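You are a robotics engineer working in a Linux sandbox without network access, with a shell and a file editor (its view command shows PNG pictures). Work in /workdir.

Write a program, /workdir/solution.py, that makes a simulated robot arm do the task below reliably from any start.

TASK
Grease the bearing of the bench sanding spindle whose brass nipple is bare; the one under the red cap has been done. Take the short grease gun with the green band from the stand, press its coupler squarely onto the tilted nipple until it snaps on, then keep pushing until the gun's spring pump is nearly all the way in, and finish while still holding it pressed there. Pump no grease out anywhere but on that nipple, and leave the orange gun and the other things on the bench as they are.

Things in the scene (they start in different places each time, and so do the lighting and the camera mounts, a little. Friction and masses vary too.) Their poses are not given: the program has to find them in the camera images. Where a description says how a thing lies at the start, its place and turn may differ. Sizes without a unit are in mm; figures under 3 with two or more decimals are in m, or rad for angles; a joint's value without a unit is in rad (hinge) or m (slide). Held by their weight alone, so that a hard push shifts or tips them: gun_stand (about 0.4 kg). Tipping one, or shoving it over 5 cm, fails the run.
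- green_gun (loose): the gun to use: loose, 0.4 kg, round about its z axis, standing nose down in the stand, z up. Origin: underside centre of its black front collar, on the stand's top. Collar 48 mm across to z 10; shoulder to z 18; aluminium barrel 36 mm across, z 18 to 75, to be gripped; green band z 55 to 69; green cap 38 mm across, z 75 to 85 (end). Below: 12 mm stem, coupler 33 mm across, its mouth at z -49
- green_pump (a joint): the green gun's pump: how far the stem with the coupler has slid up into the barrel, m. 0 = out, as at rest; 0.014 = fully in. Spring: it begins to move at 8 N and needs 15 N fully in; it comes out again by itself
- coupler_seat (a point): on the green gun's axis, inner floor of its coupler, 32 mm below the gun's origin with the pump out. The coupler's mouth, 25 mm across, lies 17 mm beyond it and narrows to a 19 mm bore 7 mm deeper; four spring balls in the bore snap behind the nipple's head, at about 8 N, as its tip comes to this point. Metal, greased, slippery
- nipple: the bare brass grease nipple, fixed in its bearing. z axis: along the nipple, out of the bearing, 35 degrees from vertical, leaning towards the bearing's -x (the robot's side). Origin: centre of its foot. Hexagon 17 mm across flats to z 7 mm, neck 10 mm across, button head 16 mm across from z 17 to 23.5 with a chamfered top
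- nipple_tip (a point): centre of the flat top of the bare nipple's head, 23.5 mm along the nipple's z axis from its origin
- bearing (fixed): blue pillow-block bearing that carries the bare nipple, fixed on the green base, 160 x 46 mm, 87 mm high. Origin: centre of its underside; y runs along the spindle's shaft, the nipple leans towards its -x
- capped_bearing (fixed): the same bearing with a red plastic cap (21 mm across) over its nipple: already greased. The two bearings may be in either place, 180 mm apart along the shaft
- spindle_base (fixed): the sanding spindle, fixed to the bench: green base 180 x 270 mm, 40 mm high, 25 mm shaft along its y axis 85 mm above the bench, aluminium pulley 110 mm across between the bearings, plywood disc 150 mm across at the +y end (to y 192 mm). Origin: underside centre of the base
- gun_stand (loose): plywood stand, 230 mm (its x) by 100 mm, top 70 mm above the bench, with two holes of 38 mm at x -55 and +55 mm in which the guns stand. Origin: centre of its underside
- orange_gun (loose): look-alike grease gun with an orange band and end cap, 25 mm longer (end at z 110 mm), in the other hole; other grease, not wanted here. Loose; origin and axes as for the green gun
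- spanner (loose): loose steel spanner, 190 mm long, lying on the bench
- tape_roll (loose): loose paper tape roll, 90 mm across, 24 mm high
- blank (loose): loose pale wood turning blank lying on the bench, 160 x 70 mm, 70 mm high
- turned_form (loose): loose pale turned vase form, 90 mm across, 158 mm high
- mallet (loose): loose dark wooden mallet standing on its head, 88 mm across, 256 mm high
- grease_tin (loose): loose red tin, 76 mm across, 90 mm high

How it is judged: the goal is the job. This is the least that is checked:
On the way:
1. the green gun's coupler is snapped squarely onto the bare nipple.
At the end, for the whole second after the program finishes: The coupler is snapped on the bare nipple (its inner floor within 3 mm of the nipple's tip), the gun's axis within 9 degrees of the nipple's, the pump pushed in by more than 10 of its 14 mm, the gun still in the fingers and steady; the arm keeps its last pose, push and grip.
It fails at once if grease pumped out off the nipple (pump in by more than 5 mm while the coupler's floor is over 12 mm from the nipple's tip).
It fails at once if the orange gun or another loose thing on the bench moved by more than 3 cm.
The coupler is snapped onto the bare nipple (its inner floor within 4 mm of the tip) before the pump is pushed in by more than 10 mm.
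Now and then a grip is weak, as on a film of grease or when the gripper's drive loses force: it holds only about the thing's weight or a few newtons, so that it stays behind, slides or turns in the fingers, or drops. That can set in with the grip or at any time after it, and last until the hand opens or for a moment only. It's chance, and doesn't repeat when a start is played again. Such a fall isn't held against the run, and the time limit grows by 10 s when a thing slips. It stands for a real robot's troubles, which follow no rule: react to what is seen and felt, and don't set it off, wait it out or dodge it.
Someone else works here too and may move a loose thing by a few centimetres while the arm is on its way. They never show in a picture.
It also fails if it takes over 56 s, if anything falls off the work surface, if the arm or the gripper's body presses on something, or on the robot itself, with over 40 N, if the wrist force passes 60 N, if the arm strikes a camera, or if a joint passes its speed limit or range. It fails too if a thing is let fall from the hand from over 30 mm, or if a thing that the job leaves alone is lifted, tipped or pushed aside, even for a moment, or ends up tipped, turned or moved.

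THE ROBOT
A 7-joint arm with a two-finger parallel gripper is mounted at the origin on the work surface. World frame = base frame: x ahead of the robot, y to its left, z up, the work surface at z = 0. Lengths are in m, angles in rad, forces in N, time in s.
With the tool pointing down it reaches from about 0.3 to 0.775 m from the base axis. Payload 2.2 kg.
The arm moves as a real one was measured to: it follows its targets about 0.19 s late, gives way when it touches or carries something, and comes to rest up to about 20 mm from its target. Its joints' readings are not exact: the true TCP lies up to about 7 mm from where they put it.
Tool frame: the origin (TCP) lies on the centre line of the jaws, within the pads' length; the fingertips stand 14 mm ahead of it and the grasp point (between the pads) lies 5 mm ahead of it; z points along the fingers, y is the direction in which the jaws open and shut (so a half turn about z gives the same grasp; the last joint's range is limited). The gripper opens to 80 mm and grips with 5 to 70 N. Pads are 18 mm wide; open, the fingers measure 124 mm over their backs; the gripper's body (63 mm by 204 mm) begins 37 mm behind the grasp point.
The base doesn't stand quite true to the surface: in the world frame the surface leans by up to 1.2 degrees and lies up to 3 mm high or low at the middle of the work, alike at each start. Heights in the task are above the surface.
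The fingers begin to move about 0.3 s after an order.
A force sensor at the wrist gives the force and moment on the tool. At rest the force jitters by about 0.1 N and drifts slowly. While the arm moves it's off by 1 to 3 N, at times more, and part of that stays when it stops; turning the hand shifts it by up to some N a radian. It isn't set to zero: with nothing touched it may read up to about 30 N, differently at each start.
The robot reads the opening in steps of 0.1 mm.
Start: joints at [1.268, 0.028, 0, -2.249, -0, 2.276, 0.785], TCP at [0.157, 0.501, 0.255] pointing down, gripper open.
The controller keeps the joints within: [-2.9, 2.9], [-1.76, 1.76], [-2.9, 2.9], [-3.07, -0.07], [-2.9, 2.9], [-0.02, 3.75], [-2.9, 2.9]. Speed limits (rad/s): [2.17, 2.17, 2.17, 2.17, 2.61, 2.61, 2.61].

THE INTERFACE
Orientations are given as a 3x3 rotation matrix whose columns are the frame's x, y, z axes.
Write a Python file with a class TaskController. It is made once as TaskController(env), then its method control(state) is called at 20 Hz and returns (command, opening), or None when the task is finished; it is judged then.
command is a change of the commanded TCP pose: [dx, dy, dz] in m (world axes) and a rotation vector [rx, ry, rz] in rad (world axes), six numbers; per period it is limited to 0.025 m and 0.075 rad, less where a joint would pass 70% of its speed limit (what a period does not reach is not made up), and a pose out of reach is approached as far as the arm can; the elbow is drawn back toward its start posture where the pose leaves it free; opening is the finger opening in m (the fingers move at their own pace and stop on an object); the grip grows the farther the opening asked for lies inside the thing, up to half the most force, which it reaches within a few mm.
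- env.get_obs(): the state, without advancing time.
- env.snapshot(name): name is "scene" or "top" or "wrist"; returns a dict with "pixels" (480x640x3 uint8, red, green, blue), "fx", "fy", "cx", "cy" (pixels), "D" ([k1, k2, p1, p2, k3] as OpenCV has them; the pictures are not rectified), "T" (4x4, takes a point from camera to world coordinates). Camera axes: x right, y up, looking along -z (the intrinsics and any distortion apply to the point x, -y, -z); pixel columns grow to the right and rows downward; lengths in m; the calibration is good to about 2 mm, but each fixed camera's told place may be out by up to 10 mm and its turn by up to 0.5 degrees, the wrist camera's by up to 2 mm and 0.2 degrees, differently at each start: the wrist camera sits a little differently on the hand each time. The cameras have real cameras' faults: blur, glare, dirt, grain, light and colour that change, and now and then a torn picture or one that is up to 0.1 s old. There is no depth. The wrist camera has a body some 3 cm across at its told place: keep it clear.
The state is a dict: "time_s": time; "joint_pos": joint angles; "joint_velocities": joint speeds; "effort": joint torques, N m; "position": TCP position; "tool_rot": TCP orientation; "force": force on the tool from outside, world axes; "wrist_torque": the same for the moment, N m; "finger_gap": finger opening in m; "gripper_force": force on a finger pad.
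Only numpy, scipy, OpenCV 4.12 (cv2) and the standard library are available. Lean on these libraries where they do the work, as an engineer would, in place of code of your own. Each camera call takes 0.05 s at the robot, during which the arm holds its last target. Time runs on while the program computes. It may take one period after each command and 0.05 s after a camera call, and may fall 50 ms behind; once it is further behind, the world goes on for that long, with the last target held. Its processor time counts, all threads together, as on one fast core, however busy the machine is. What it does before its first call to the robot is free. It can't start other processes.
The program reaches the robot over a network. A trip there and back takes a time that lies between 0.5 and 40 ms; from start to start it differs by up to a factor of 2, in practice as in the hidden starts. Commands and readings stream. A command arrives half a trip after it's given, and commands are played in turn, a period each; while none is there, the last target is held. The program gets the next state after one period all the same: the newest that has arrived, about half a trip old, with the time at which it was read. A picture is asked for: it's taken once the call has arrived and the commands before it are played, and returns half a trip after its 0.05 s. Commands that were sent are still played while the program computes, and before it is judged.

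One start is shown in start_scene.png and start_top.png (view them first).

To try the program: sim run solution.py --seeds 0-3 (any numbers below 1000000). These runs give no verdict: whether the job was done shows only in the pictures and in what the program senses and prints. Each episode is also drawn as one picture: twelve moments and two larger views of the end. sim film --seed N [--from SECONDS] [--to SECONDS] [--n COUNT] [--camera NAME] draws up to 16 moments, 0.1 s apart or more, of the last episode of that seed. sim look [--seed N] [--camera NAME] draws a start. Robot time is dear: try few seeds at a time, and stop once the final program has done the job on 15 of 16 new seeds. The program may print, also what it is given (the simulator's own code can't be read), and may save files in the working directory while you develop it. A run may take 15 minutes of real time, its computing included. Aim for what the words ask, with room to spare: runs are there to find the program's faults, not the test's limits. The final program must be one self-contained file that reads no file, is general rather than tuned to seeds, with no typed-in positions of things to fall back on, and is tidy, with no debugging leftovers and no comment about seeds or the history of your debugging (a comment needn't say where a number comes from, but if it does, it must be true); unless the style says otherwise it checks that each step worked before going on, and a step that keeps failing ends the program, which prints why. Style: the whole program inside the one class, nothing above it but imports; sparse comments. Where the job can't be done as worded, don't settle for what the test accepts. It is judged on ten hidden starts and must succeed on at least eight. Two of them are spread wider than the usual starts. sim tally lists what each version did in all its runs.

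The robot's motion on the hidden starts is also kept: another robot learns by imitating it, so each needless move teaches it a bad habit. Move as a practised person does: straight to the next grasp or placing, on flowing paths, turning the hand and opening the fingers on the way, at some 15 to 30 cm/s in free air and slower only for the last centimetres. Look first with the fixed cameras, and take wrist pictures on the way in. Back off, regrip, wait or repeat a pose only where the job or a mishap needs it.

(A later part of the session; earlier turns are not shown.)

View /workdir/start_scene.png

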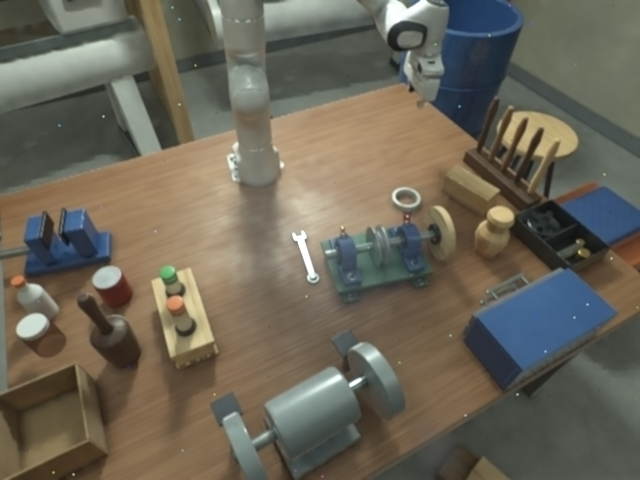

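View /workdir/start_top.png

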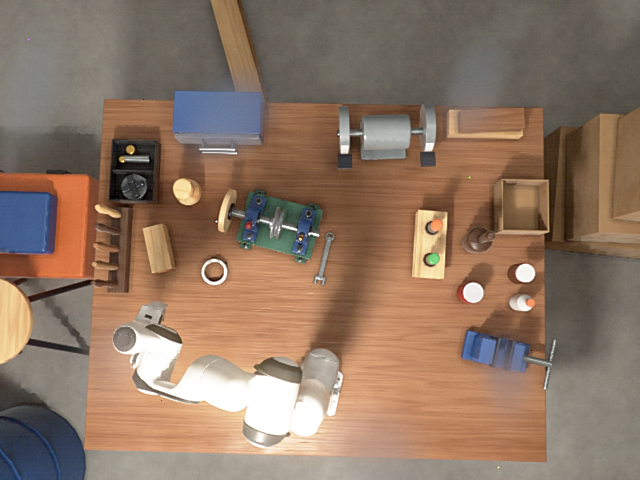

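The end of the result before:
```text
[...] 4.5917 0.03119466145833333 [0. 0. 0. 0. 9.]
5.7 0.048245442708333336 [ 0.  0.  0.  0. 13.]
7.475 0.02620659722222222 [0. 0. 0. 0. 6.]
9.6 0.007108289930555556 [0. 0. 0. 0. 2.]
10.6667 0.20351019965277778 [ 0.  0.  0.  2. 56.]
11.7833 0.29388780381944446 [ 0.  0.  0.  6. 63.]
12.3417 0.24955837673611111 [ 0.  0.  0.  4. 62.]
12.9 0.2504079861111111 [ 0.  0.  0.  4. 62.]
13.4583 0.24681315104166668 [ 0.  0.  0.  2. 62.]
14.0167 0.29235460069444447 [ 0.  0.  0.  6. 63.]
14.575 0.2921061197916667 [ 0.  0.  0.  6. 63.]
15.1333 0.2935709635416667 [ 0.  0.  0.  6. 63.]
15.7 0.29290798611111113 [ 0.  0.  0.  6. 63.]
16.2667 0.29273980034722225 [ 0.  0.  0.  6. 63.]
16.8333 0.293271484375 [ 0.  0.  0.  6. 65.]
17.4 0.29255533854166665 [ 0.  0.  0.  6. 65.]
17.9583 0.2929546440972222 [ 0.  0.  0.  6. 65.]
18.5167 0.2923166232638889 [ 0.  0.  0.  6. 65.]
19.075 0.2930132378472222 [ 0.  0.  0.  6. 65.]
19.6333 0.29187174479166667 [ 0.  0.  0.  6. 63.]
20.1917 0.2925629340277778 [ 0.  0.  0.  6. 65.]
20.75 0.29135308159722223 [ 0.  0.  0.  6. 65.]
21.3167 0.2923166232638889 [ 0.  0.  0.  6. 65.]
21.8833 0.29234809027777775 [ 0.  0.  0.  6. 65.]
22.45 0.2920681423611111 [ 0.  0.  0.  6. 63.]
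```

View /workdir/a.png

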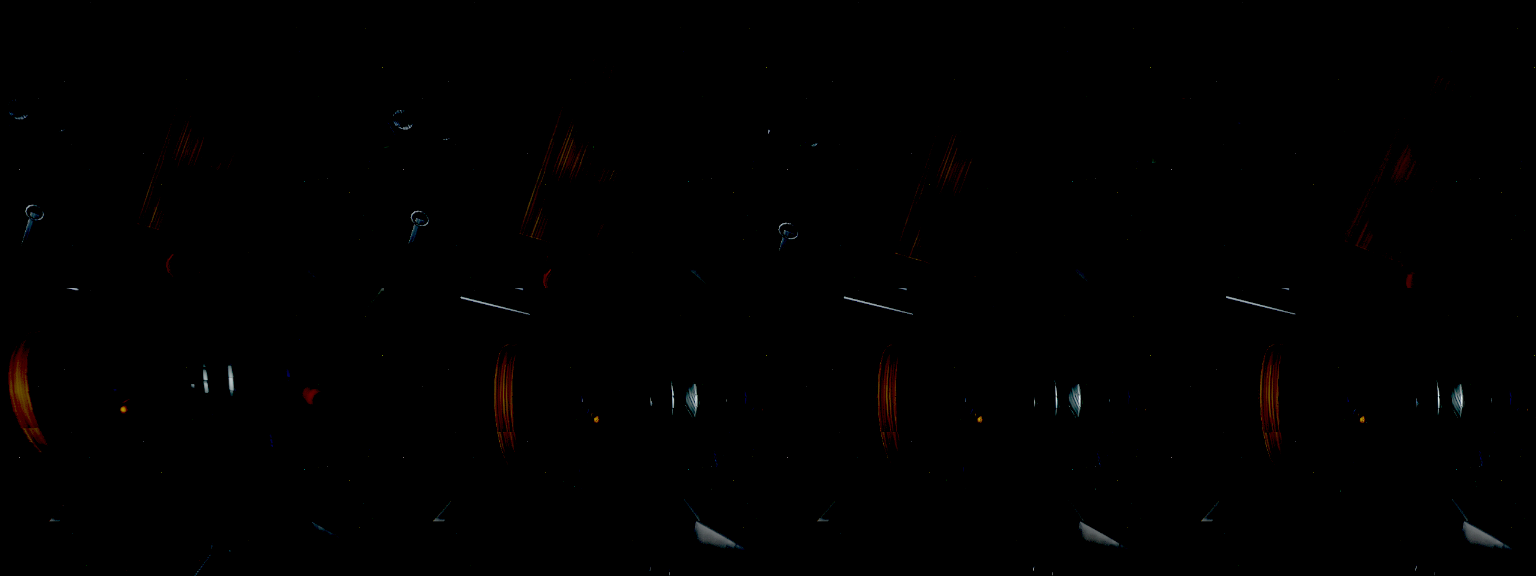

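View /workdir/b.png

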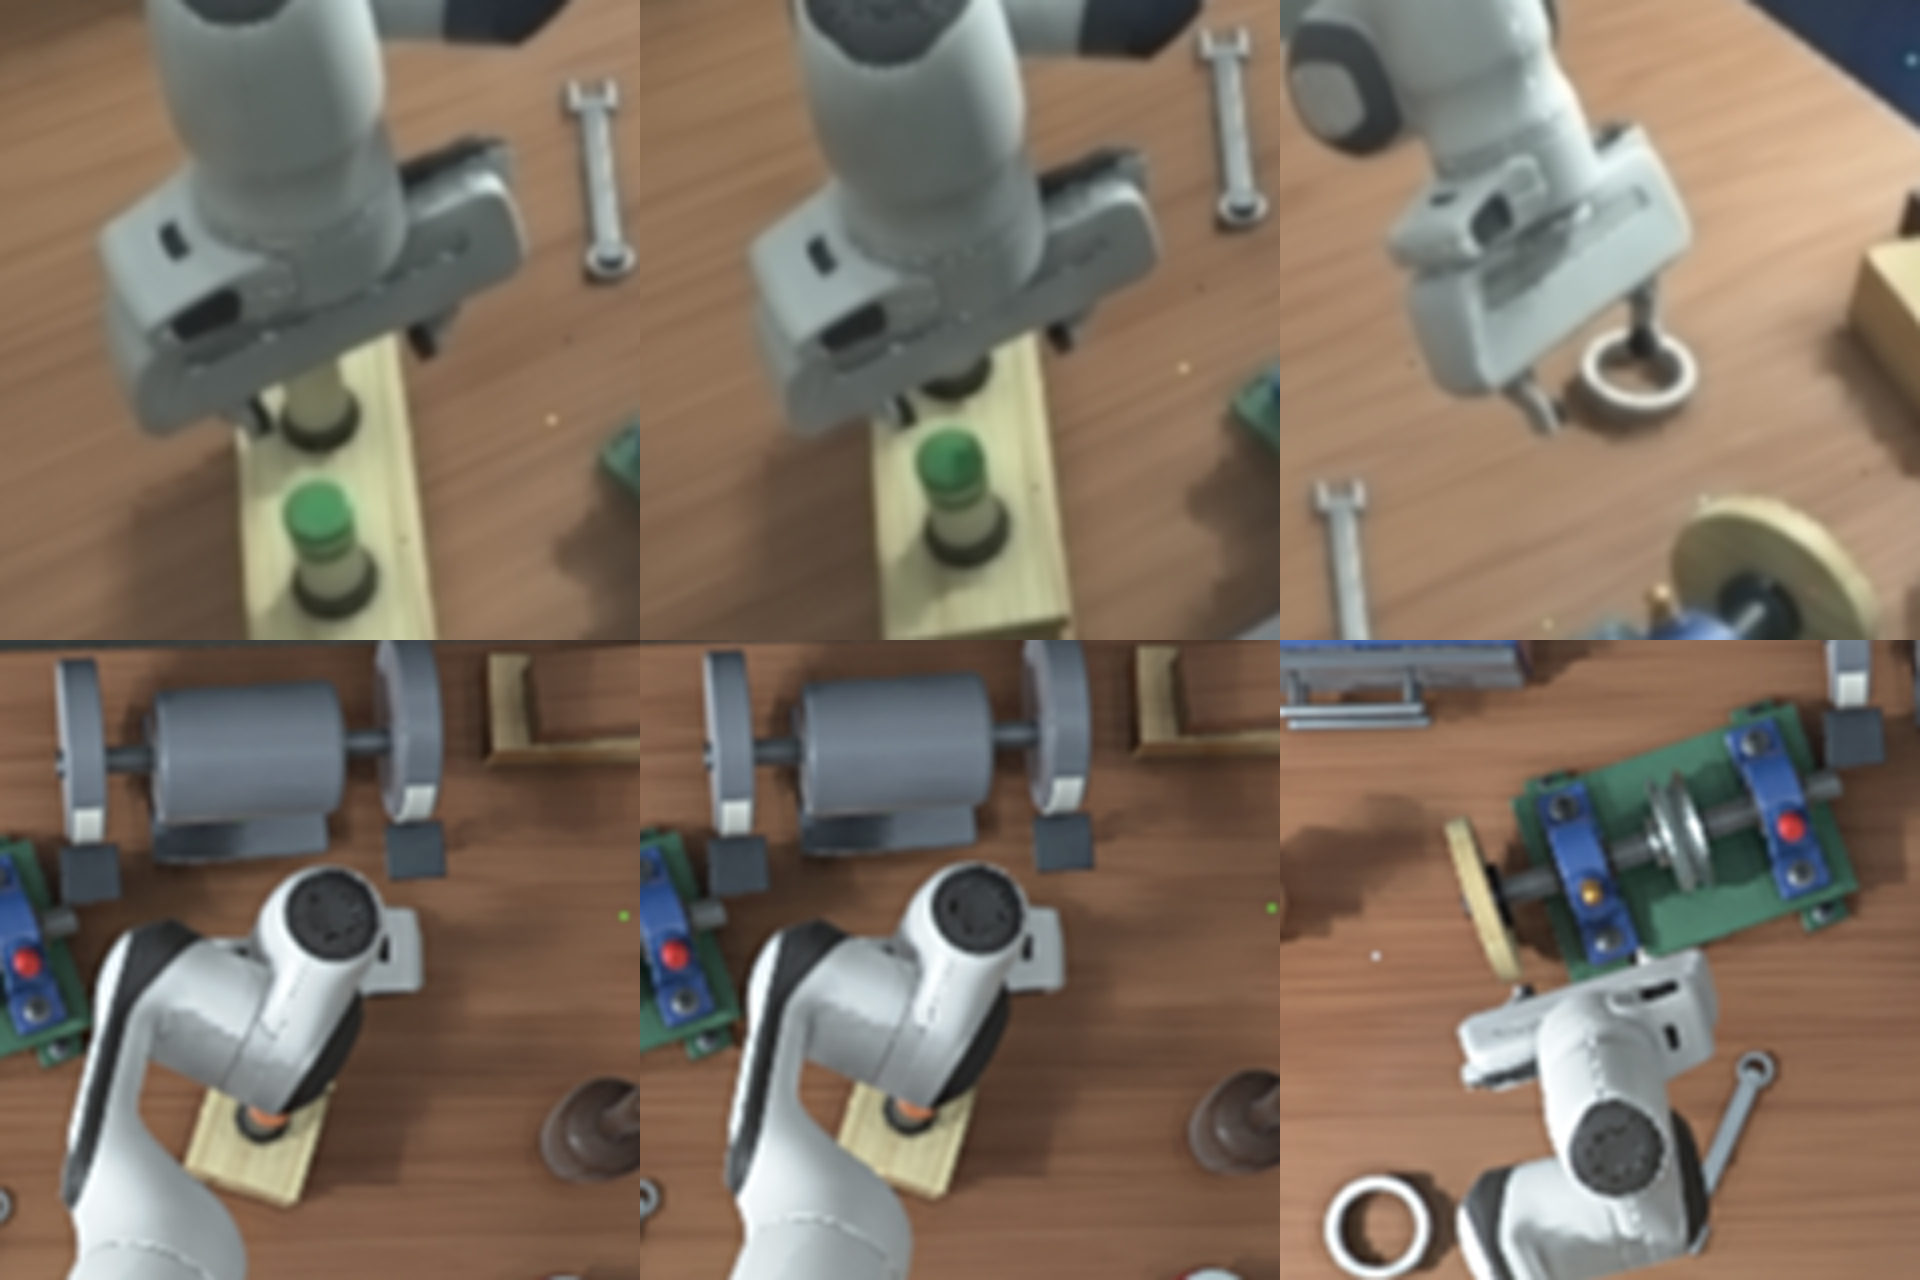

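```bash
cd /workdir; cat > kin.py <<'E'
import numpy as np
from scipy.spatial.transform import Rotation as Rot
DH=[(0,.333,0),(0,0,-1),(0,.316,1),(.0825,0,1),(-.0825,.384,-1),(0,0,1),(.088,0,1)]
def fk(q,L=.2104):
    T=np.eye(4);Z=[];O=[]
    for (a,d,al),t in zip(DH,q):
        ca,sa=np.cos(al*np.pi/2),np.sin(al*np.pi/2);c,s=np.cos(t),np.sin(t)
        T=T@np.array([[c,-s,0,a],[s*ca,c*ca,-sa,-d*sa],[s*sa,c*sa,ca,d*ca],[0,0,0,1]]);Z.append(T[:3,2]);O.append(T[:3,3])
    p=T[:3,3]+T[:3,2]*L;R=T[:3,:3]@Rot.from_euler('z',-np.pi/4).as_matrix()
    Z=np.array(Z);J=np.vstack([np.cross(Z,p-np.array(O)).T,Z.T])
    return p,R,J
E
python3 - <<'E'
import pickle,cv2,numpy as np,per
from kin import *
from scipy.optimize import least_squares
np.set_printoptions(precision=3,suppress=True,linewidth=200)
log,pics=pickle.load(open('d/ex0.pkl','rb'))
for l in log[::150]:
    p,R,J=fk(l['joint_pos']);print(R.T@(l['position']-p),Rot.from_matrix(R.T@l['tool_rot']).as_rotvec(),l['joint_pos'])
rows=[]
for n in('scene','top'):
  r=[]
  for p in [p for p in pics if p['name']==n][1:]:
    u,v=per.project(p,p['st']['position']+p['st']['tool_rot'][:,2]*.07).astype(int)
    r.append(cv2.resize(cv2.getRectSubPix(p['pixels'][...,::-1].copy(),(100,100),(int(u),int(v))),None,fx=8,fy=8,interpolation=cv2.INTER_CUBIC))
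  rows.append(np.hstack(r))
cv2.imwrite('b.png',np.vstack(rows))
# joint error vs velocity
log3,_=pickle.load(open('d/ex3.pkl','rb'))
for lg in (log[:290],log3):
  t=np.array([l['time_s'] for l in lg]);E=[];V=[]
  for k in range(1,len(lg)):
    l=lg[k];m=lg[k-1];q=l['joint_pos'].copy();qd=q.copy()
    for _ in range(3):
        p,R,J=fk(qd,L=.2104);p0,R0,_=fk(q);p=p+R@(R0.T@(l['position']-p0))
        e=np.r_[m['cp']-p,Rot.from_matrix(m['cR']@R.T).as_rotvec()];qd+=np.linalg.pinv(J)@e
    E.append(qd-q);V.append(l['joint_velocities'])
  E=np.array(E);V=np.array(V)
  for j in range(7):
    m=abs(V[:,j])>.02
    A=np.c_[V[m,j],np.sign(V[m,j]),np.ones(m.sum())];x=np.linalg.lstsq(A,E[m,j],rcond=None)[0];print(j,m.sum(),x*[1,1000,1000],np.std(A@x-E[m,j])*1000,np.percentile(E[~m,j],[3,97])*1000)
for l in log[126:150]: print(round(l['time_s'],3),l['cp'][2].round(4),l['position'][2].round(4))
E
```

View /workdir/b.png

```text
[-0.    -0.    -0.005] [ 0. -0.  0.] [ 1.268  0.034  0.    -2.248  0.     2.276  0.785]
[ 0.    -0.    -0.005] [0. 0. 0.] [-0.248  0.117 -0.173 -2.305  0.032  2.416  0.342]
[ 0.    -0.    -0.005] [0. 0. 0.] [-0.389  0.25  -0.031 -2.362  0.03   2.619  0.342]
[-0.    -0.    -0.005] [ 0. -0.  0.] [-0.026 -0.566  0.429 -3.069  0.844  3.078  0.301]
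0 201 [ 0.152 -2.293  2.293] 8.876876339533741 [-11.635  -1.05 ]
1 99 [  0.199  25.261 -14.547] 15.099267303783158 [-31.351  21.094]
2 183 [  0.08  11.78 -17.85] 7.650425746363508 [-32.935   0.483]
3 89 [ 0.295 13.942 -2.211] 11.17798206817507 [-28.806  20.464]
4 44 [ 0.197 22.477  0.754] 4.745479516205192 [-21.213  23.846]
5 72 [0.185 5.945 5.945] 10.720680878563785 [-13.63   19.923]
6 59 [ 0.148 34.114 -0.706] 8.389643522981114 [-34.431  32.959]
0 243 [  0.175 -11.77    0.227] 11.701522496524122 [-13.608  22.759]
1 138 [ 0.291 10.751 -9.88 ] 15.937946483448162 [-30.812  13.451]
2 265 [  0.355 -23.026  -4.961] 14.757530841673633 [-17.708  14.917]
3 133 [ 0.255 22.645 -3.366] 16.811237251249565 [-24.584  27.366]
4 217 [0.23  8.464 5.516] 9.418929805307844 [-17.316  20.675]
5 110 [  0.202  27.73  -15.647] 11.529073376274438 [-41.408  19.829]
6 170 [ 0.207 18.48   0.588] 7.628205372673843 [-22.712  23.81 ]
7.367 0.2008 0.201
7.417 0.2008 0.1997
7.467 0.2008 0.1994
7.517 0.2008 0.1994
7.567 0.2008 0.1993
7.617 0.2008 0.1993
7.667 0.2008 0.1993
7.717 0.2008 0.1992
7.767 0.2008 0.1992
7.817 0.2009 0.1991
7.867 0.2009 0.1991
7.917 0.201 0.1991
7.967 0.2011 0.199
8.017 0.2012 0.199
8.067 0.2013 0.199
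8.117 0.2014 0.199
8.167 0.2015 0.199
8.217 0.2016 0.1991
8.267 0.2016 0.199
8.317 0.2016 0.1989
8.367 0.2016 0.1987
8.417 0.2016 0.1984
8.467 0.2016 0.1981
8.517 0.2016 0.1979
```

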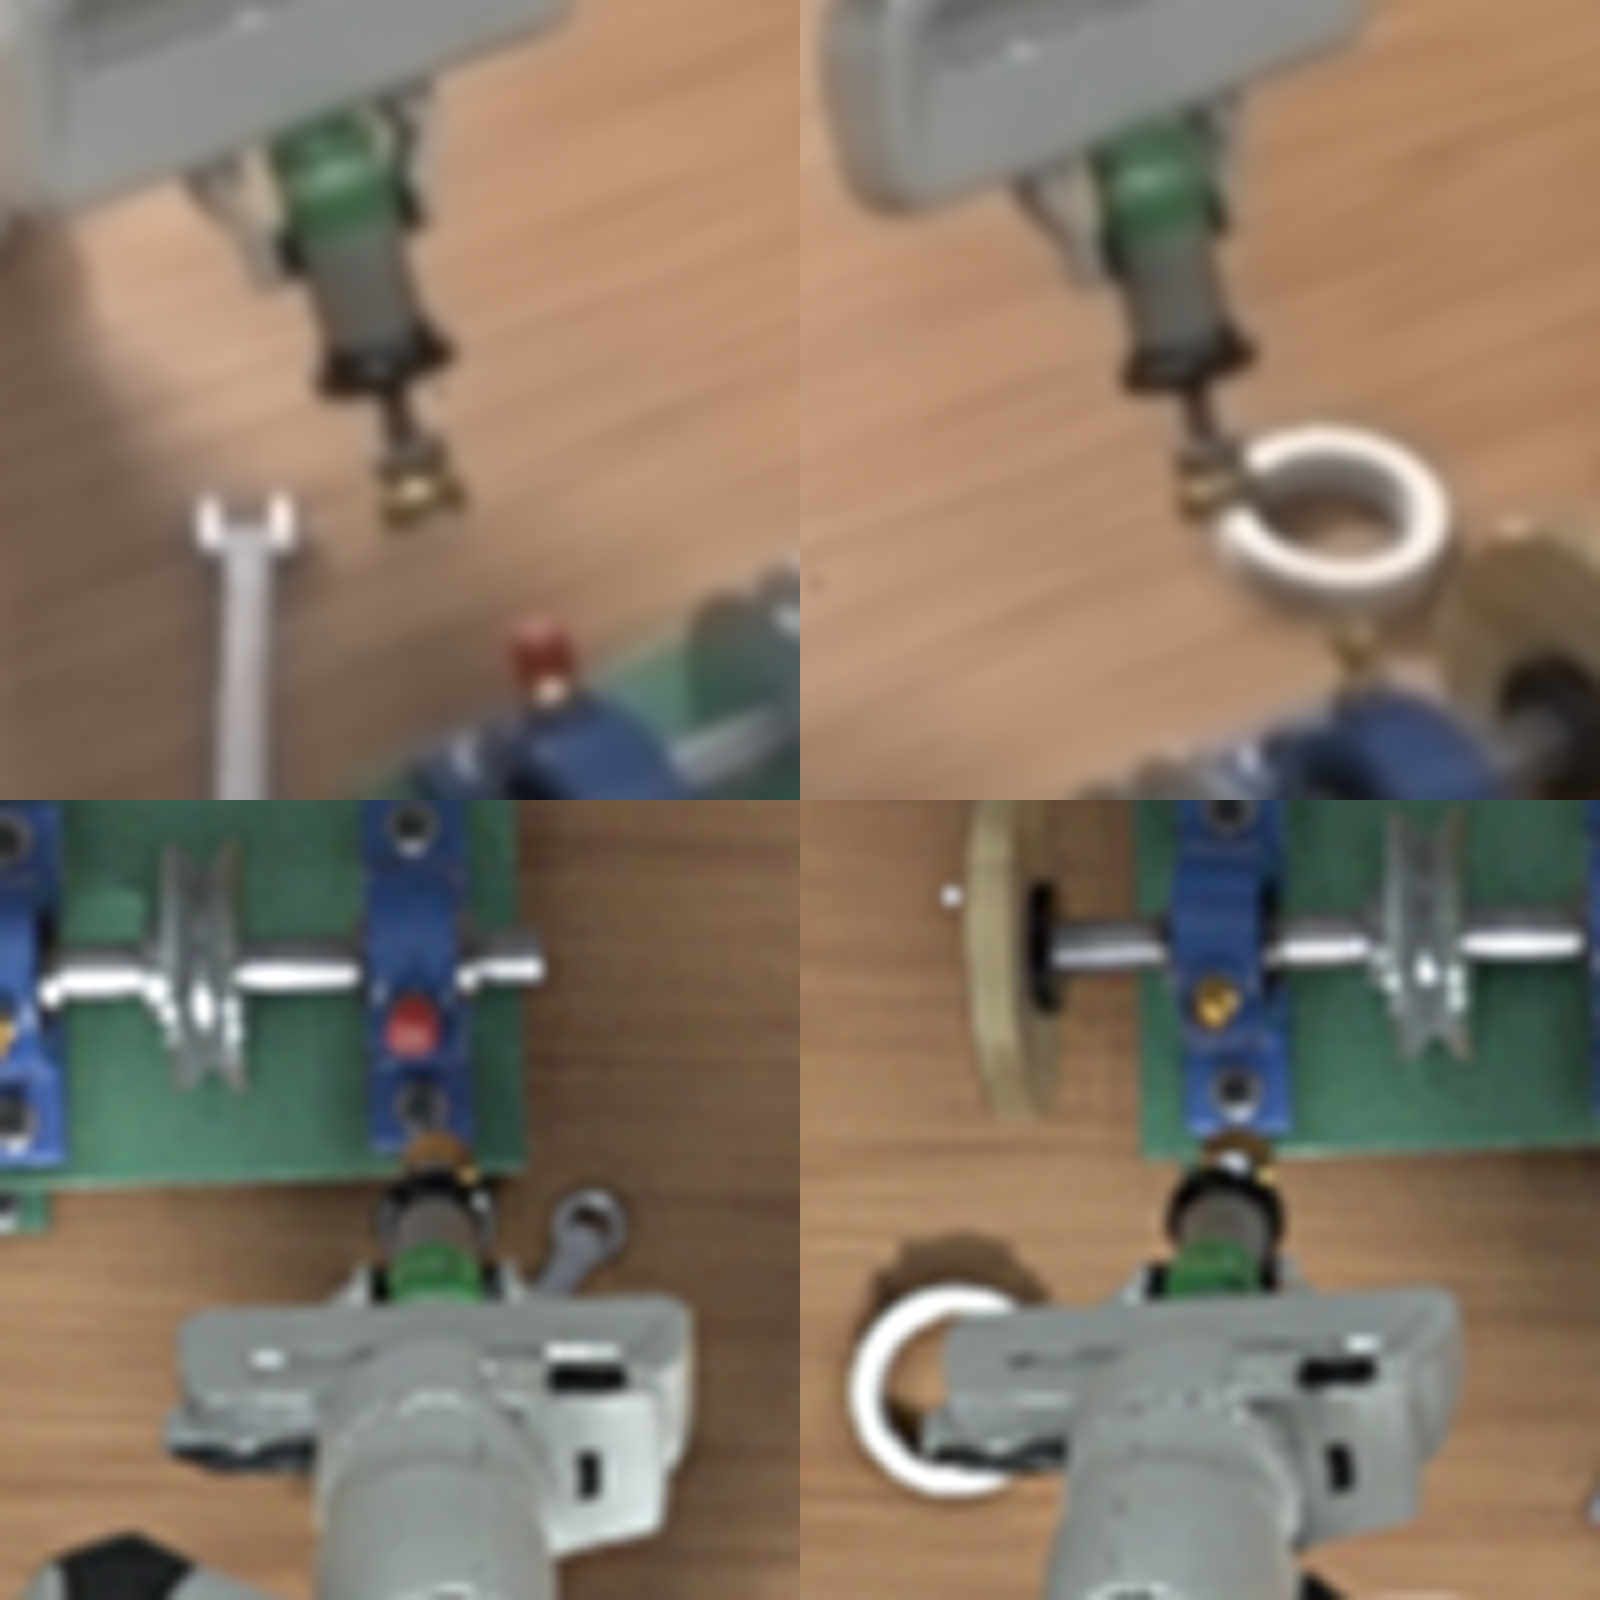

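```bash
cd /workdir; python3 - <<'E'
import pickle,cv2,numpy as np,per
from kin import *
np.set_printoptions(precision=3,suppress=True,linewidth=200)
log,pics=pickle.load(open('d/ex0.pkl','rb'))
for l in log[::12]: print(round(l['time_s'],1),l['position'],l['joint_pos'])
q0=np.array([1.268, 0.028, 0, -2.249, -0, 2.276, 0.785])
DOWN=np.diag([1.,-1,-1])
def ik(p,R):
    q=np.array([0,0,0,-2.4,0,2.8,.785])
    for i in range(400):
        a,b,J=fk(q,.2054);e=np.r_[p-a,Rot.from_matrix(R@b.T).as_rotvec()];P=np.linalg.pinv(J)
        q=q+.3*P@e+.1*(np.eye(7)-P@J)@(q0-q)
    return q
for x in (.41,.43,.45,.48):
  for y in (-.1,0,.1):
   for a in (-.35,0,.35):
    Rn=Rot.from_euler('z',a).as_matrix()@Rot.from_euler('y',-35,degrees=True).as_matrix()
    print(x,y,a,[ik(np.array([x,y,.14])+Rn[:,2]*s,Rn@DOWN)[[2,3,4,5]] for s in (.073,.14)])
print(ik(log[450]['position'],log[450]['tool_rot']),log[450]['joint_pos'])
print(ik(log[-20]['position'],log[-20]['tool_rot']),log[-20]['joint_pos'])
print(ik(log[250]['position'],log[250]['tool_rot']),log[250]['joint_pos'])
E
```

```text
0.0 [0.156 0.501 0.252] [ 1.268  0.034  0.    -2.248  0.     2.276  0.785]
1.0 [0.183 0.481 0.247] [ 1.246  0.018 -0.039 -2.278  0.     2.276  0.785]
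1.7 [0.269 0.379 0.255] [ 1.098 -0.131 -0.146 -2.43  -0.013  2.276  0.811]
2.4 [0.37  0.254 0.261] [ 0.868 -0.198 -0.268 -2.482 -0.057  2.276  0.826]
3.0 [0.437 0.16  0.269] [ 0.679 -0.177 -0.328 -2.438 -0.061  2.276  0.826]
3.8 [0.458 0.119 0.268] [ 0.577 -0.148 -0.319 -2.412 -0.061  2.276  0.822]
4.4 [ 0.466 -0.006  0.259] [ 0.368 -0.148 -0.379 -2.43  -0.068  2.278  0.673]
5.1 [ 0.462 -0.164  0.25 ] [ 0.127 -0.065 -0.466 -2.369 -0.046  2.307  0.451]
5.8 [ 0.468 -0.213  0.244] [ 0.011  0.016 -0.436 -2.296 -0.006  2.307  0.376]
6.4 [ 0.468 -0.212  0.244] [-0.068  0.016 -0.355 -2.295 -0.006  2.307  0.376]
7.1 [ 0.472 -0.213  0.228] [-0.134  0.055 -0.288 -2.296  0.015  2.347  0.361]
7.7 [ 0.475 -0.214  0.199] [-0.189  0.117 -0.233 -2.301  0.032  2.405  0.345]
8.3 [ 0.476 -0.213  0.199] [-0.231  0.117 -0.191 -2.301  0.032  2.41   0.344]
8.9 [ 0.475 -0.213  0.198] [-0.264  0.117 -0.158 -2.305  0.032  2.417  0.342]
9.5 [ 0.473 -0.212  0.194] [-0.29   0.117 -0.131 -2.318  0.032  2.432  0.342]
10.1 [ 0.47  -0.21   0.189] [-0.311  0.117 -0.11  -2.333  0.032  2.448  0.342]
10.7 [ 0.471 -0.21   0.189] [-0.327  0.116 -0.093 -2.333  0.032  2.448  0.342]
11.3 [ 0.47  -0.209  0.19 ] [-0.341  0.113 -0.08  -2.334  0.031  2.448  0.342]
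12.0 [ 0.466 -0.208  0.182] [-0.352  0.117 -0.069 -2.357  0.031  2.481  0.342]
12.6 [ 0.464 -0.208  0.165] [-0.362  0.148 -0.06  -2.369  0.031  2.522  0.342]
13.2 [ 0.466 -0.209  0.143] [-0.37   0.202 -0.051 -2.369  0.031  2.58   0.342]
13.9 [ 0.466 -0.209  0.129] [-0.376  0.235 -0.044 -2.369  0.031  2.61   0.342]
14.5 [ 0.467 -0.209  0.126] [-0.38   0.245 -0.04  -2.366  0.031  2.618  0.342]
15.2 [ 0.468 -0.21   0.124] [-0.384  0.25  -0.036 -2.362  0.031  2.619  0.342]
15.8 [ 0.468 -0.209  0.124] [-0.387  0.25  -0.033 -2.362  0.031  2.619  0.342]
16.4 [ 0.468 -0.209  0.124] [-0.389  0.25  -0.031 -2.362  0.03   2.619  0.342]
17.2 [ 0.473 -0.212  0.163] [-0.391  0.175 -0.03  -2.335  0.026  2.516  0.342]
17.8 [ 0.475 -0.212  0.243] [-0.393  0.025 -0.029 -2.29   0.024  2.332  0.342]
18.4 [ 0.475 -0.211  0.257] [-0.394  0.002 -0.029 -2.277  0.023  2.296  0.342]
19.1 [ 0.472 -0.201  0.261] [-0.394 -0.023 -0.013 -2.3    0.023  2.298  0.342]
19.8 [ 0.44  -0.124  0.272] [-0.324 -0.265  0.036 -2.585  0.143  2.497  0.342]
20.5 [ 0.39  -0.012  0.285] [-0.129 -0.598  0.131 -2.921  0.295  2.74   0.449]
21.2 [0.361 0.045 0.291] [-0.045 -0.768  0.306 -3.056  0.478  2.839  0.532]
21.8 [0.359 0.048 0.292] [-0.045 -0.784  0.329 -3.064  0.504  2.839  0.532]
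22.5 [0.358 0.049 0.291] [-0.045 -0.784  0.34  -3.067  0.535  2.845  0.52 ]
23.1 [0.361 0.046 0.261] [-0.059 -0.648  0.438 -3.069  0.813  2.998  0.325]
23.7 [0.362 0.047 0.244] [-0.026 -0.562  0.429 -3.069  0.844  3.079  0.301]
24.4 [0.362 0.047 0.244] [-0.026 -0.562  0.429 -3.069  0.844  3.079  0.301]
25.0 [0.361 0.047 0.26 ] [-0.07  -0.654  0.452 -3.068  0.826  2.983  0.301]
25.6 [0.357 0.046 0.29 ] [-0.124 -0.805  0.473 -3.062  0.778  2.838  0.329]
26.4 [0.355 0.086 0.29 ] [-0.122 -0.81   0.617 -3.037  0.778  2.823  0.475]
27.0 [0.35  0.153 0.292] [-0.116 -0.81   0.81  -2.973  0.778  2.8    0.678]
27.7 [0.34  0.213 0.295] [-0.12  -0.809  0.951 -2.899  0.752  2.778  0.851]
28.3 [0.34  0.22  0.292] [-0.121 -0.787  0.954 -2.888  0.679  2.778  0.922]
29.0 [0.342 0.218 0.292] [-0.111 -0.767  0.922 -2.886  0.607  2.778  0.968]
29.6 [0.345 0.222 0.274] [-0.107 -0.675  0.933 -2.9    0.568  2.878  1.01 ]
30.2 [0.346 0.223 0.246] [-0.151 -0.569  0.992 -2.916  0.543  2.993  1.044]
30.8 [0.346 0.224 0.246] [-0.151 -0.568  0.992 -2.916  0.531  2.995  1.055]
31.6 [0.348 0.222 0.25 ] [-0.144 -0.573  0.973 -2.916  0.519  2.994  1.06 ]
0.41 -0.1 -0.35 [array([-0.181, -3.027,  0.865,  3.501]), array([ 0.17 , -3.203,  0.005,  3.072])]
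0.41 -0.1 0 [array([-0.73 , -3.089, -0.034,  3.388]), array([-0.418, -3.18 , -0.156,  3.03 ])]
0.41 -0.1 0.35 [array([-1.164, -3.007, -0.214,  3.137]), array([-0.856, -3.051, -0.25 ,  2.821])]
0.41 0 -0.35 [array([ 0.902, -3.096,  0.373,  3.32 ]), array([ 0.43 , -3.187, -0.058,  2.943])]
0.41 0 0 [array([-0.188, -3.123,  0.424,  3.461]), array([-0.009, -3.246, -0.02 ,  3.043])]
0.41 0 0.35 [array([-0.864, -3.106, -0.163,  3.318]), array([-0.55 , -3.184, -0.184,  2.94 ])]
0.41 0.1 -0.35 [array([-0.359, -2.861, -1.46 ,  2.693]), array([ 0.609, -3.053, -0.205,  2.825])]
0.41 0.1 0 [array([-0.07 , -2.942,  1.205,  3.541]), array([ 0.351, -3.182,  0.005,  3.032])]
0.41 0.1 0.35 [array([-0.43 , -3.1  ,  0.067,  3.436]), array([-0.193, -3.203, -0.062,  3.072])]
0.43 -0.1 -0.35 [array([-0.265, -2.96 ,  0.889,  3.498]), array([ 0.211, -3.143,  0.016,  3.119])]
0.43 -0.1 0 [array([-0.816, -3.03 , -0.063,  3.394]), array([-0.43 , -3.125, -0.146,  3.082])]
0.43 -0.1 0.35 [array([-1.237, -2.953, -0.2  ,  3.154]), array([-0.889, -3.004, -0.233,  2.868])]
0.43 0 -0.35 [array([ 0.996, -3.037,  0.342,  3.327]), array([ 0.476, -3.129, -0.06 ,  2.999])]
0.43 0 0 [array([-0.259, -3.062,  0.415,  3.462]), array([-0.004, -3.185, -0.01 ,  3.106])]
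0.43 0 0.35 [array([-0.966, -3.045, -0.171,  3.326]), array([-0.589, -3.127, -0.182,  2.996])]
0.43 0.1 -0.35 [array([-0.397, -2.803, -1.467,  2.714]), array([ 0.644, -3.004, -0.237,  2.868])]
0.43 0.1 0 [array([-0.135, -2.89 ,  1.173,  3.526]), array([ 0.375, -3.127,  0.01 ,  3.084])]
0.43 0.1 0.35 [array([-0.532, -3.04 , -0.001,  3.432]), array([-0.229, -3.143, -0.065,  3.118])]
0.45 -0.1 -0.35 [array([-0.347, -2.895,  0.908,  3.487]), array([ 0.255, -3.084,  0.018,  3.15 ])]
0.45 -0.1 0 [array([-0.928, -2.971, -0.096,  3.394]), array([-0.449, -3.069, -0.135,  3.12 ])]
0.45 -0.1 0.35 [array([-1.316, -2.898, -0.185,  3.164]), array([-0.929, -2.954, -0.212,  2.905])]
0.45 0 -0.35 [array([-0.776, -2.788, -1.712,  2.807]), array([ 0.525, -3.071, -0.071,  3.039])]
0.45 0 0 [array([-0.332, -3.003,  0.392,  3.455]), array([-0.   , -3.124, -0.001,  3.149])]
0.45 0 0.35 [array([-1.079, -2.984, -0.166,  3.327]), array([-0.633, -3.069, -0.173,  3.037])]
0.45 0.1 -0.35 [array([-0.427, -2.746, -1.465,  2.738]), array([ 0.677, -2.951, -0.287,  2.9  ])]
0.45 0.1 0 [array([-0.209, -2.835,  1.153,  3.507]), array([ 0.401, -3.071,  0.007,  3.121])]
0.45 0.1 0.35 [array([-0.657, -2.979, -0.092,  3.424]), array([-0.272, -3.083, -0.067,  3.15 ])]
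0.48 -0.1 -0.35 [array([-1.403, -2.682, -1.841,  2.709]), array([ 0.331, -2.994, -0.002,  3.177])]
0.48 -0.1 0 [array([-1.173, -2.883, -0.11 ,  3.385]), array([-0.495, -2.985, -0.117,  3.157])]
0.48 -0.1 0.35 [array([-1.446, -2.813, -0.167,  3.169]), array([-1.001, -2.878, -0.174,  2.946])]
0.48 0 -0.35 [array([-0.737, -2.693, -1.674,  2.889]), array([ 0.605, -2.983, -0.11 ,  3.078])]
0.48 0 0 [array([-0.454, -2.915,  0.323,  3.437]), array([ 0.001, -3.034,  0.003,  3.189])]
0.48 0 0.35 [array([-0.515, -2.682,  1.633,  3.064]), array([-0.714, -2.982, -0.149,  3.077])]
0.48 0.1 -0.35 [array([-0.466, -2.662, -1.442,  2.776]), array([-0.13 , -2.784, -1.108,  2.685])]
0.48 0.1 0 [array([ 1.185, -2.87 ,  0.375,  3.389]), array([ 0.449, -2.986, -0.014,  3.157])]
0.48 0.1 0.35 [array([-0.971, -2.883, -0.255,  3.407]), array([-0.354, -2.994, -0.07 ,  3.177])]
[ 0.076 -0.575  0.075 -3.127  0.001  3.128  0.874] [-0.026 -0.566  0.429 -3.069  0.844  3.078  0.301]
[ 0.008 -0.489  0.662 -2.938 -0.173  3.023  1.551] [-0.151 -0.568  0.992 -2.916  0.529  2.995  1.056]
[ 0.203  0.289 -0.6   -2.36   0.319  2.584  0.139] [-0.375  0.235 -0.046 -2.369  0.031  2.61   0.342]
```

```bash
cd /workdir; python3 - <<'E'
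import pickle,cv2,numpy as np,per
log,pics=pickle.load(open('d/ex1.pkl','rb'))
W=[p for p in pics if p['name']=='wrist']
def big(p,g=1):
    im=cv2.resize(((p['pixels'][...,::-1]/255.)**g*255).astype(np.uint8),None,fx=2,fy=2,interpolation=cv2.INTER_CUBIC); return im
cv2.imwrite('a.png',big(W[5],.8))
log,pics=pickle.load(open('d/ex0.pkl','rb'))
W=[p for p in pics if p['name']=='wrist']
cv2.imwrite('b.png',np.vstack([big(W[27],.45)[:620],big(W[34],.45)[:620]]))
E
```

View /workdir/a.png

View /workdir/b.png

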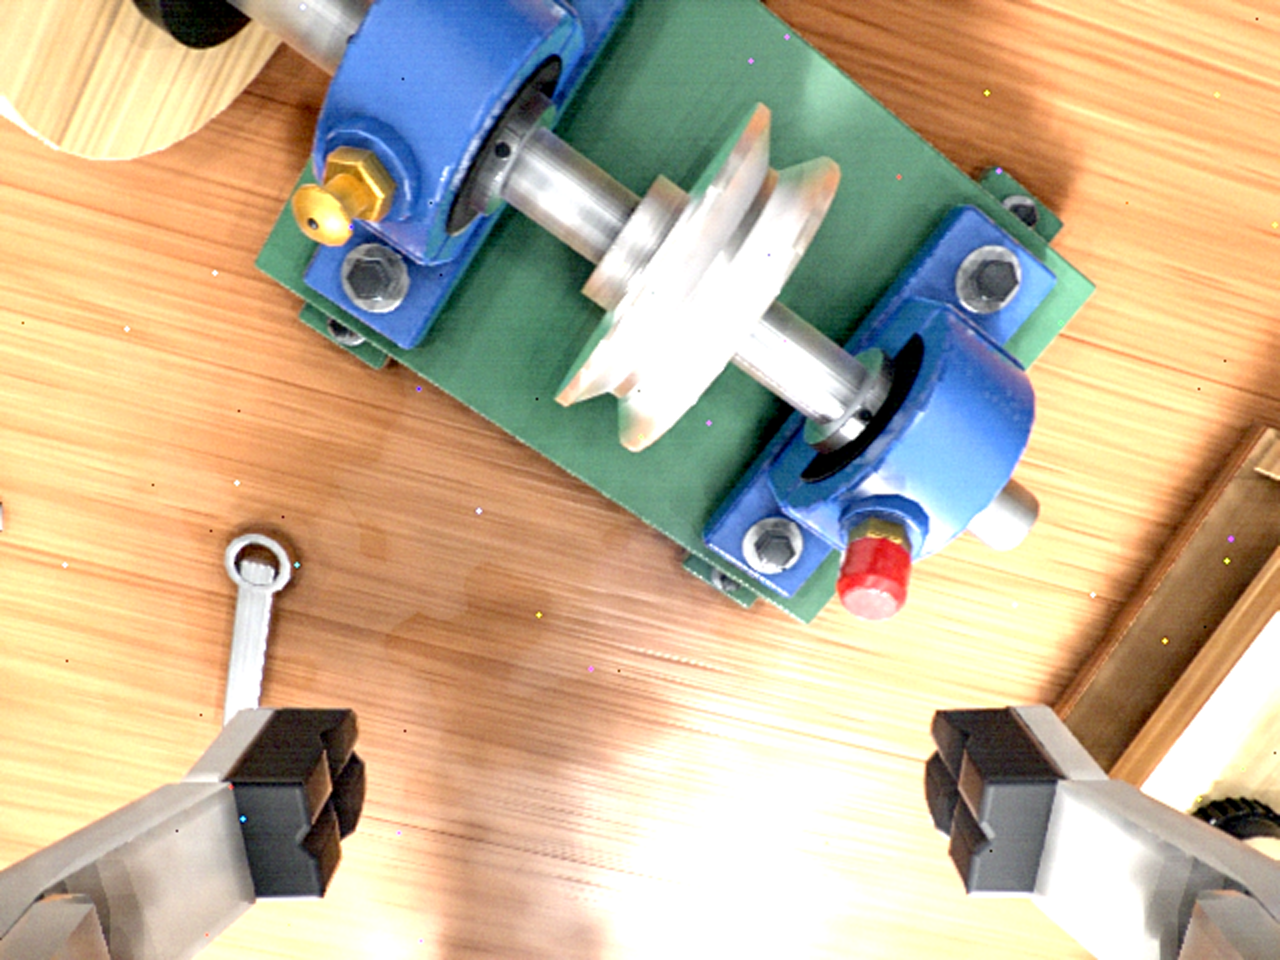

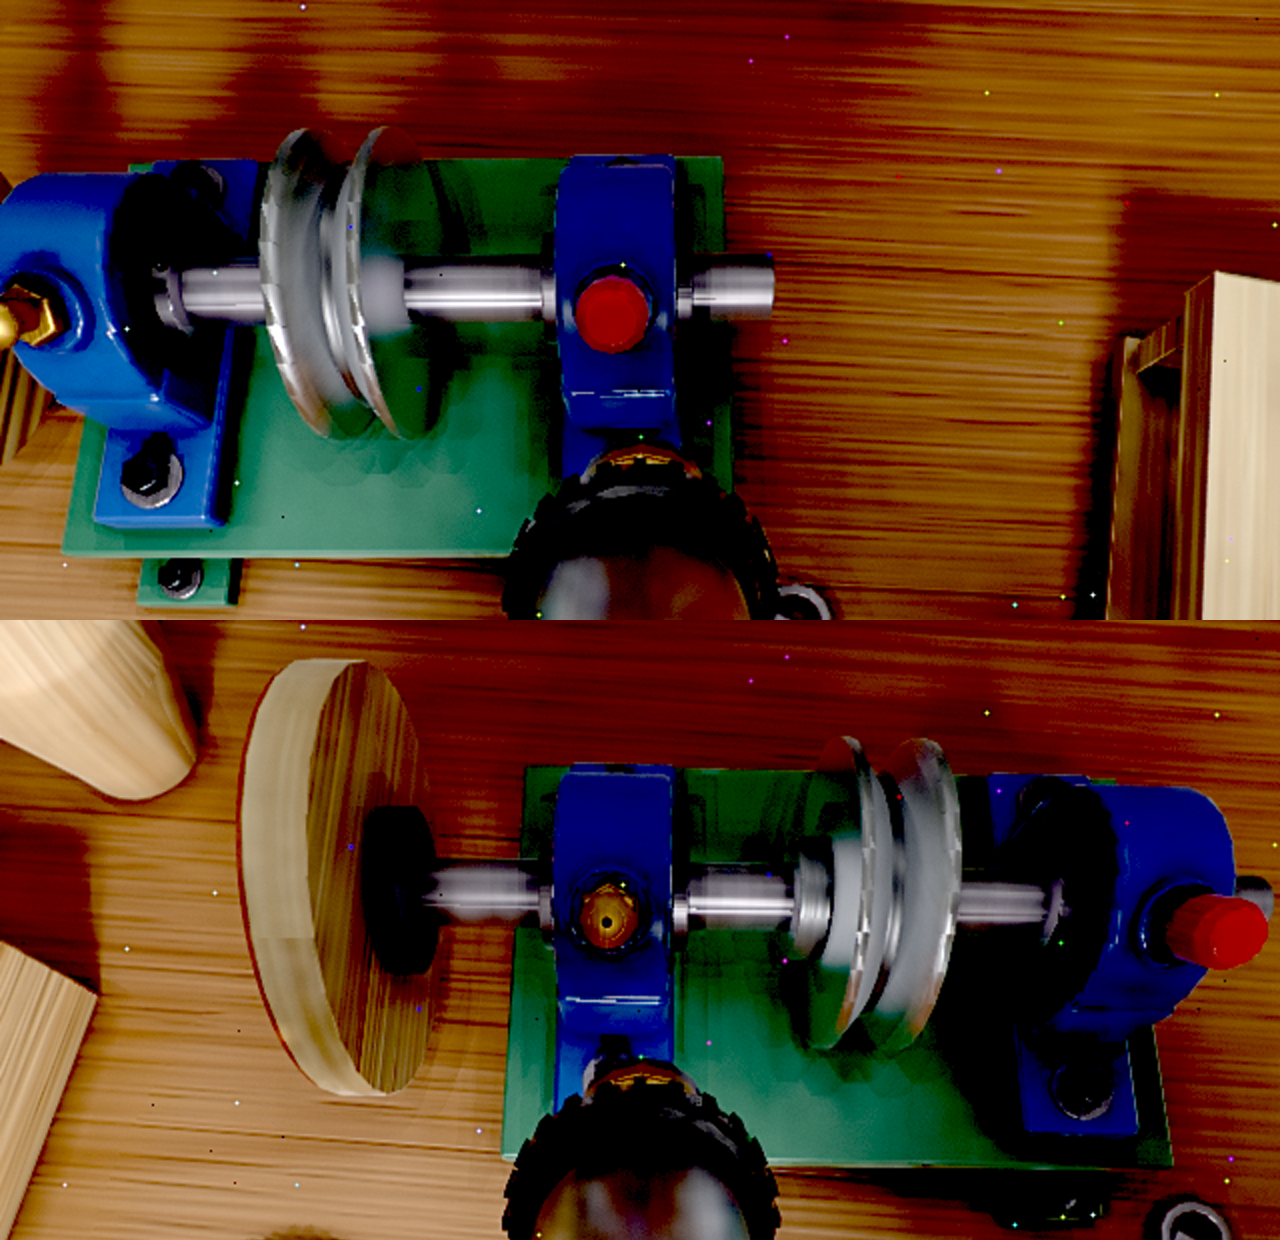

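```bash
cd /workdir; python3 - <<'E'
import pickle,cv2,numpy as np,per
from scipy.optimize import least_squares
from scipy.spatial.transform import Rotation as Rot
np.set_printoptions(precision=4,suppress=True,linewidth=200)
W=lambda k:[p for p in pickle.load(open(f'd/ex{k}.pkl','rb'))[1] if p['name']=='wrist']
A=W(1)[5];w=W(0);B,C=w[27],w[34]
def pts(g):
    tx,tz,cl,bx,bz,fz=g; n=np.array([-np.sin(.6109),0,np.cos(.6109)])
    d={'tip':np.array([tx,.09,tz]),'cap':np.array([tx,-.09,tz])+cl*n}
    for sx,a in((1,'+'),(-1,'-')):
      for sy,b in((1,'+'),(-1,'-')):
        d['c'+a+b]=[sx*.09,sy*.135,.04];d['b'+a+b]=[sx*bx,sy*.09,bz];d['i'+a+b]=[sx*.08,sy*.067,fz];d['o'+a+b]=[sx*.08,sy*.113,fz]
    return d
obs=[(A,0,{'c-+':(255,264),'c--':(808,625),'c+-':(1096,288),'tip':(313,223),'cap':(873,600),'b-+':(369,280),'b--':(773,550),'b+-':(996,279),'i-+':(411,349),'o-+':(303,278),'i--':(704,540),'o--':(790,597),'i+-':(968,205),'o+-':(1057,280)}),
(B,1,{'c+-':(723,156),'c-+':(61,555),'c++':(129,165),'cap':(611,319),'b-+':(145,476)}),
(C,1,{'c++':(526,147),'c-+':(501,540),'c--':(1173,546),'c+-':(1114,160),'tip':(607,303),'cap':(1233,313),'b--':(1084,471)})]
def res(x):
    d=pts(x[:6]);r=[]
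    for c,k,o in obs:
        p=x[6+6*k:12+6*k]
        for n,uv in o.items(): r+=list(per.project(c,p[:3]+Rot.from_rotvec(p[3:]).apply(d[n]))-(np.array(uv)+.5)/2+.5)
    return np.array(r)
s=least_squares(res,[-.04,.142,.003,.06,.06,.055,.515,.06,0,0,0,-.35,.505,.145,0,0,0,.07]);print(s.x.reshape(3,6),s.fun.round(1))
print(np.hypot(s.x[0],s.x[1]-.085),np.degrees(np.arctan2(-s.x[0],s.x[1]-.085)))
E
```

```text
[[-0.0405  0.146  -0.0012  0.0643  0.0634  0.0539]
 [ 0.5134  0.0508 -0.0011  0.0032  0.0024 -0.3377]
 [ 0.5087  0.1562  0.      0.0033  0.002   0.0696]] [-0.7 -0.6 -0.6  0.7  0.6  0.1  0.6  0.5  0.2 -0.1  1.3  0.3 -0.1  0.3 -0.3 -0.2  0.9  0.6  0.1 -0.2 -1.8  0.3 -0.7  0.9 -0.5 -1.7  0.4 -0.7 -0.7 -0.4  0.2 -0.8  0.4 -1.1 -0.3 -2.3  0.2  0.1 -0.7
  0.8 -0.1 -0.3 -0.7  1.3 -0.4  0.4  0.1  0.7  0.3  1.6  1.2 -0.1]
0.07321397366520545 33.57642690669243
```

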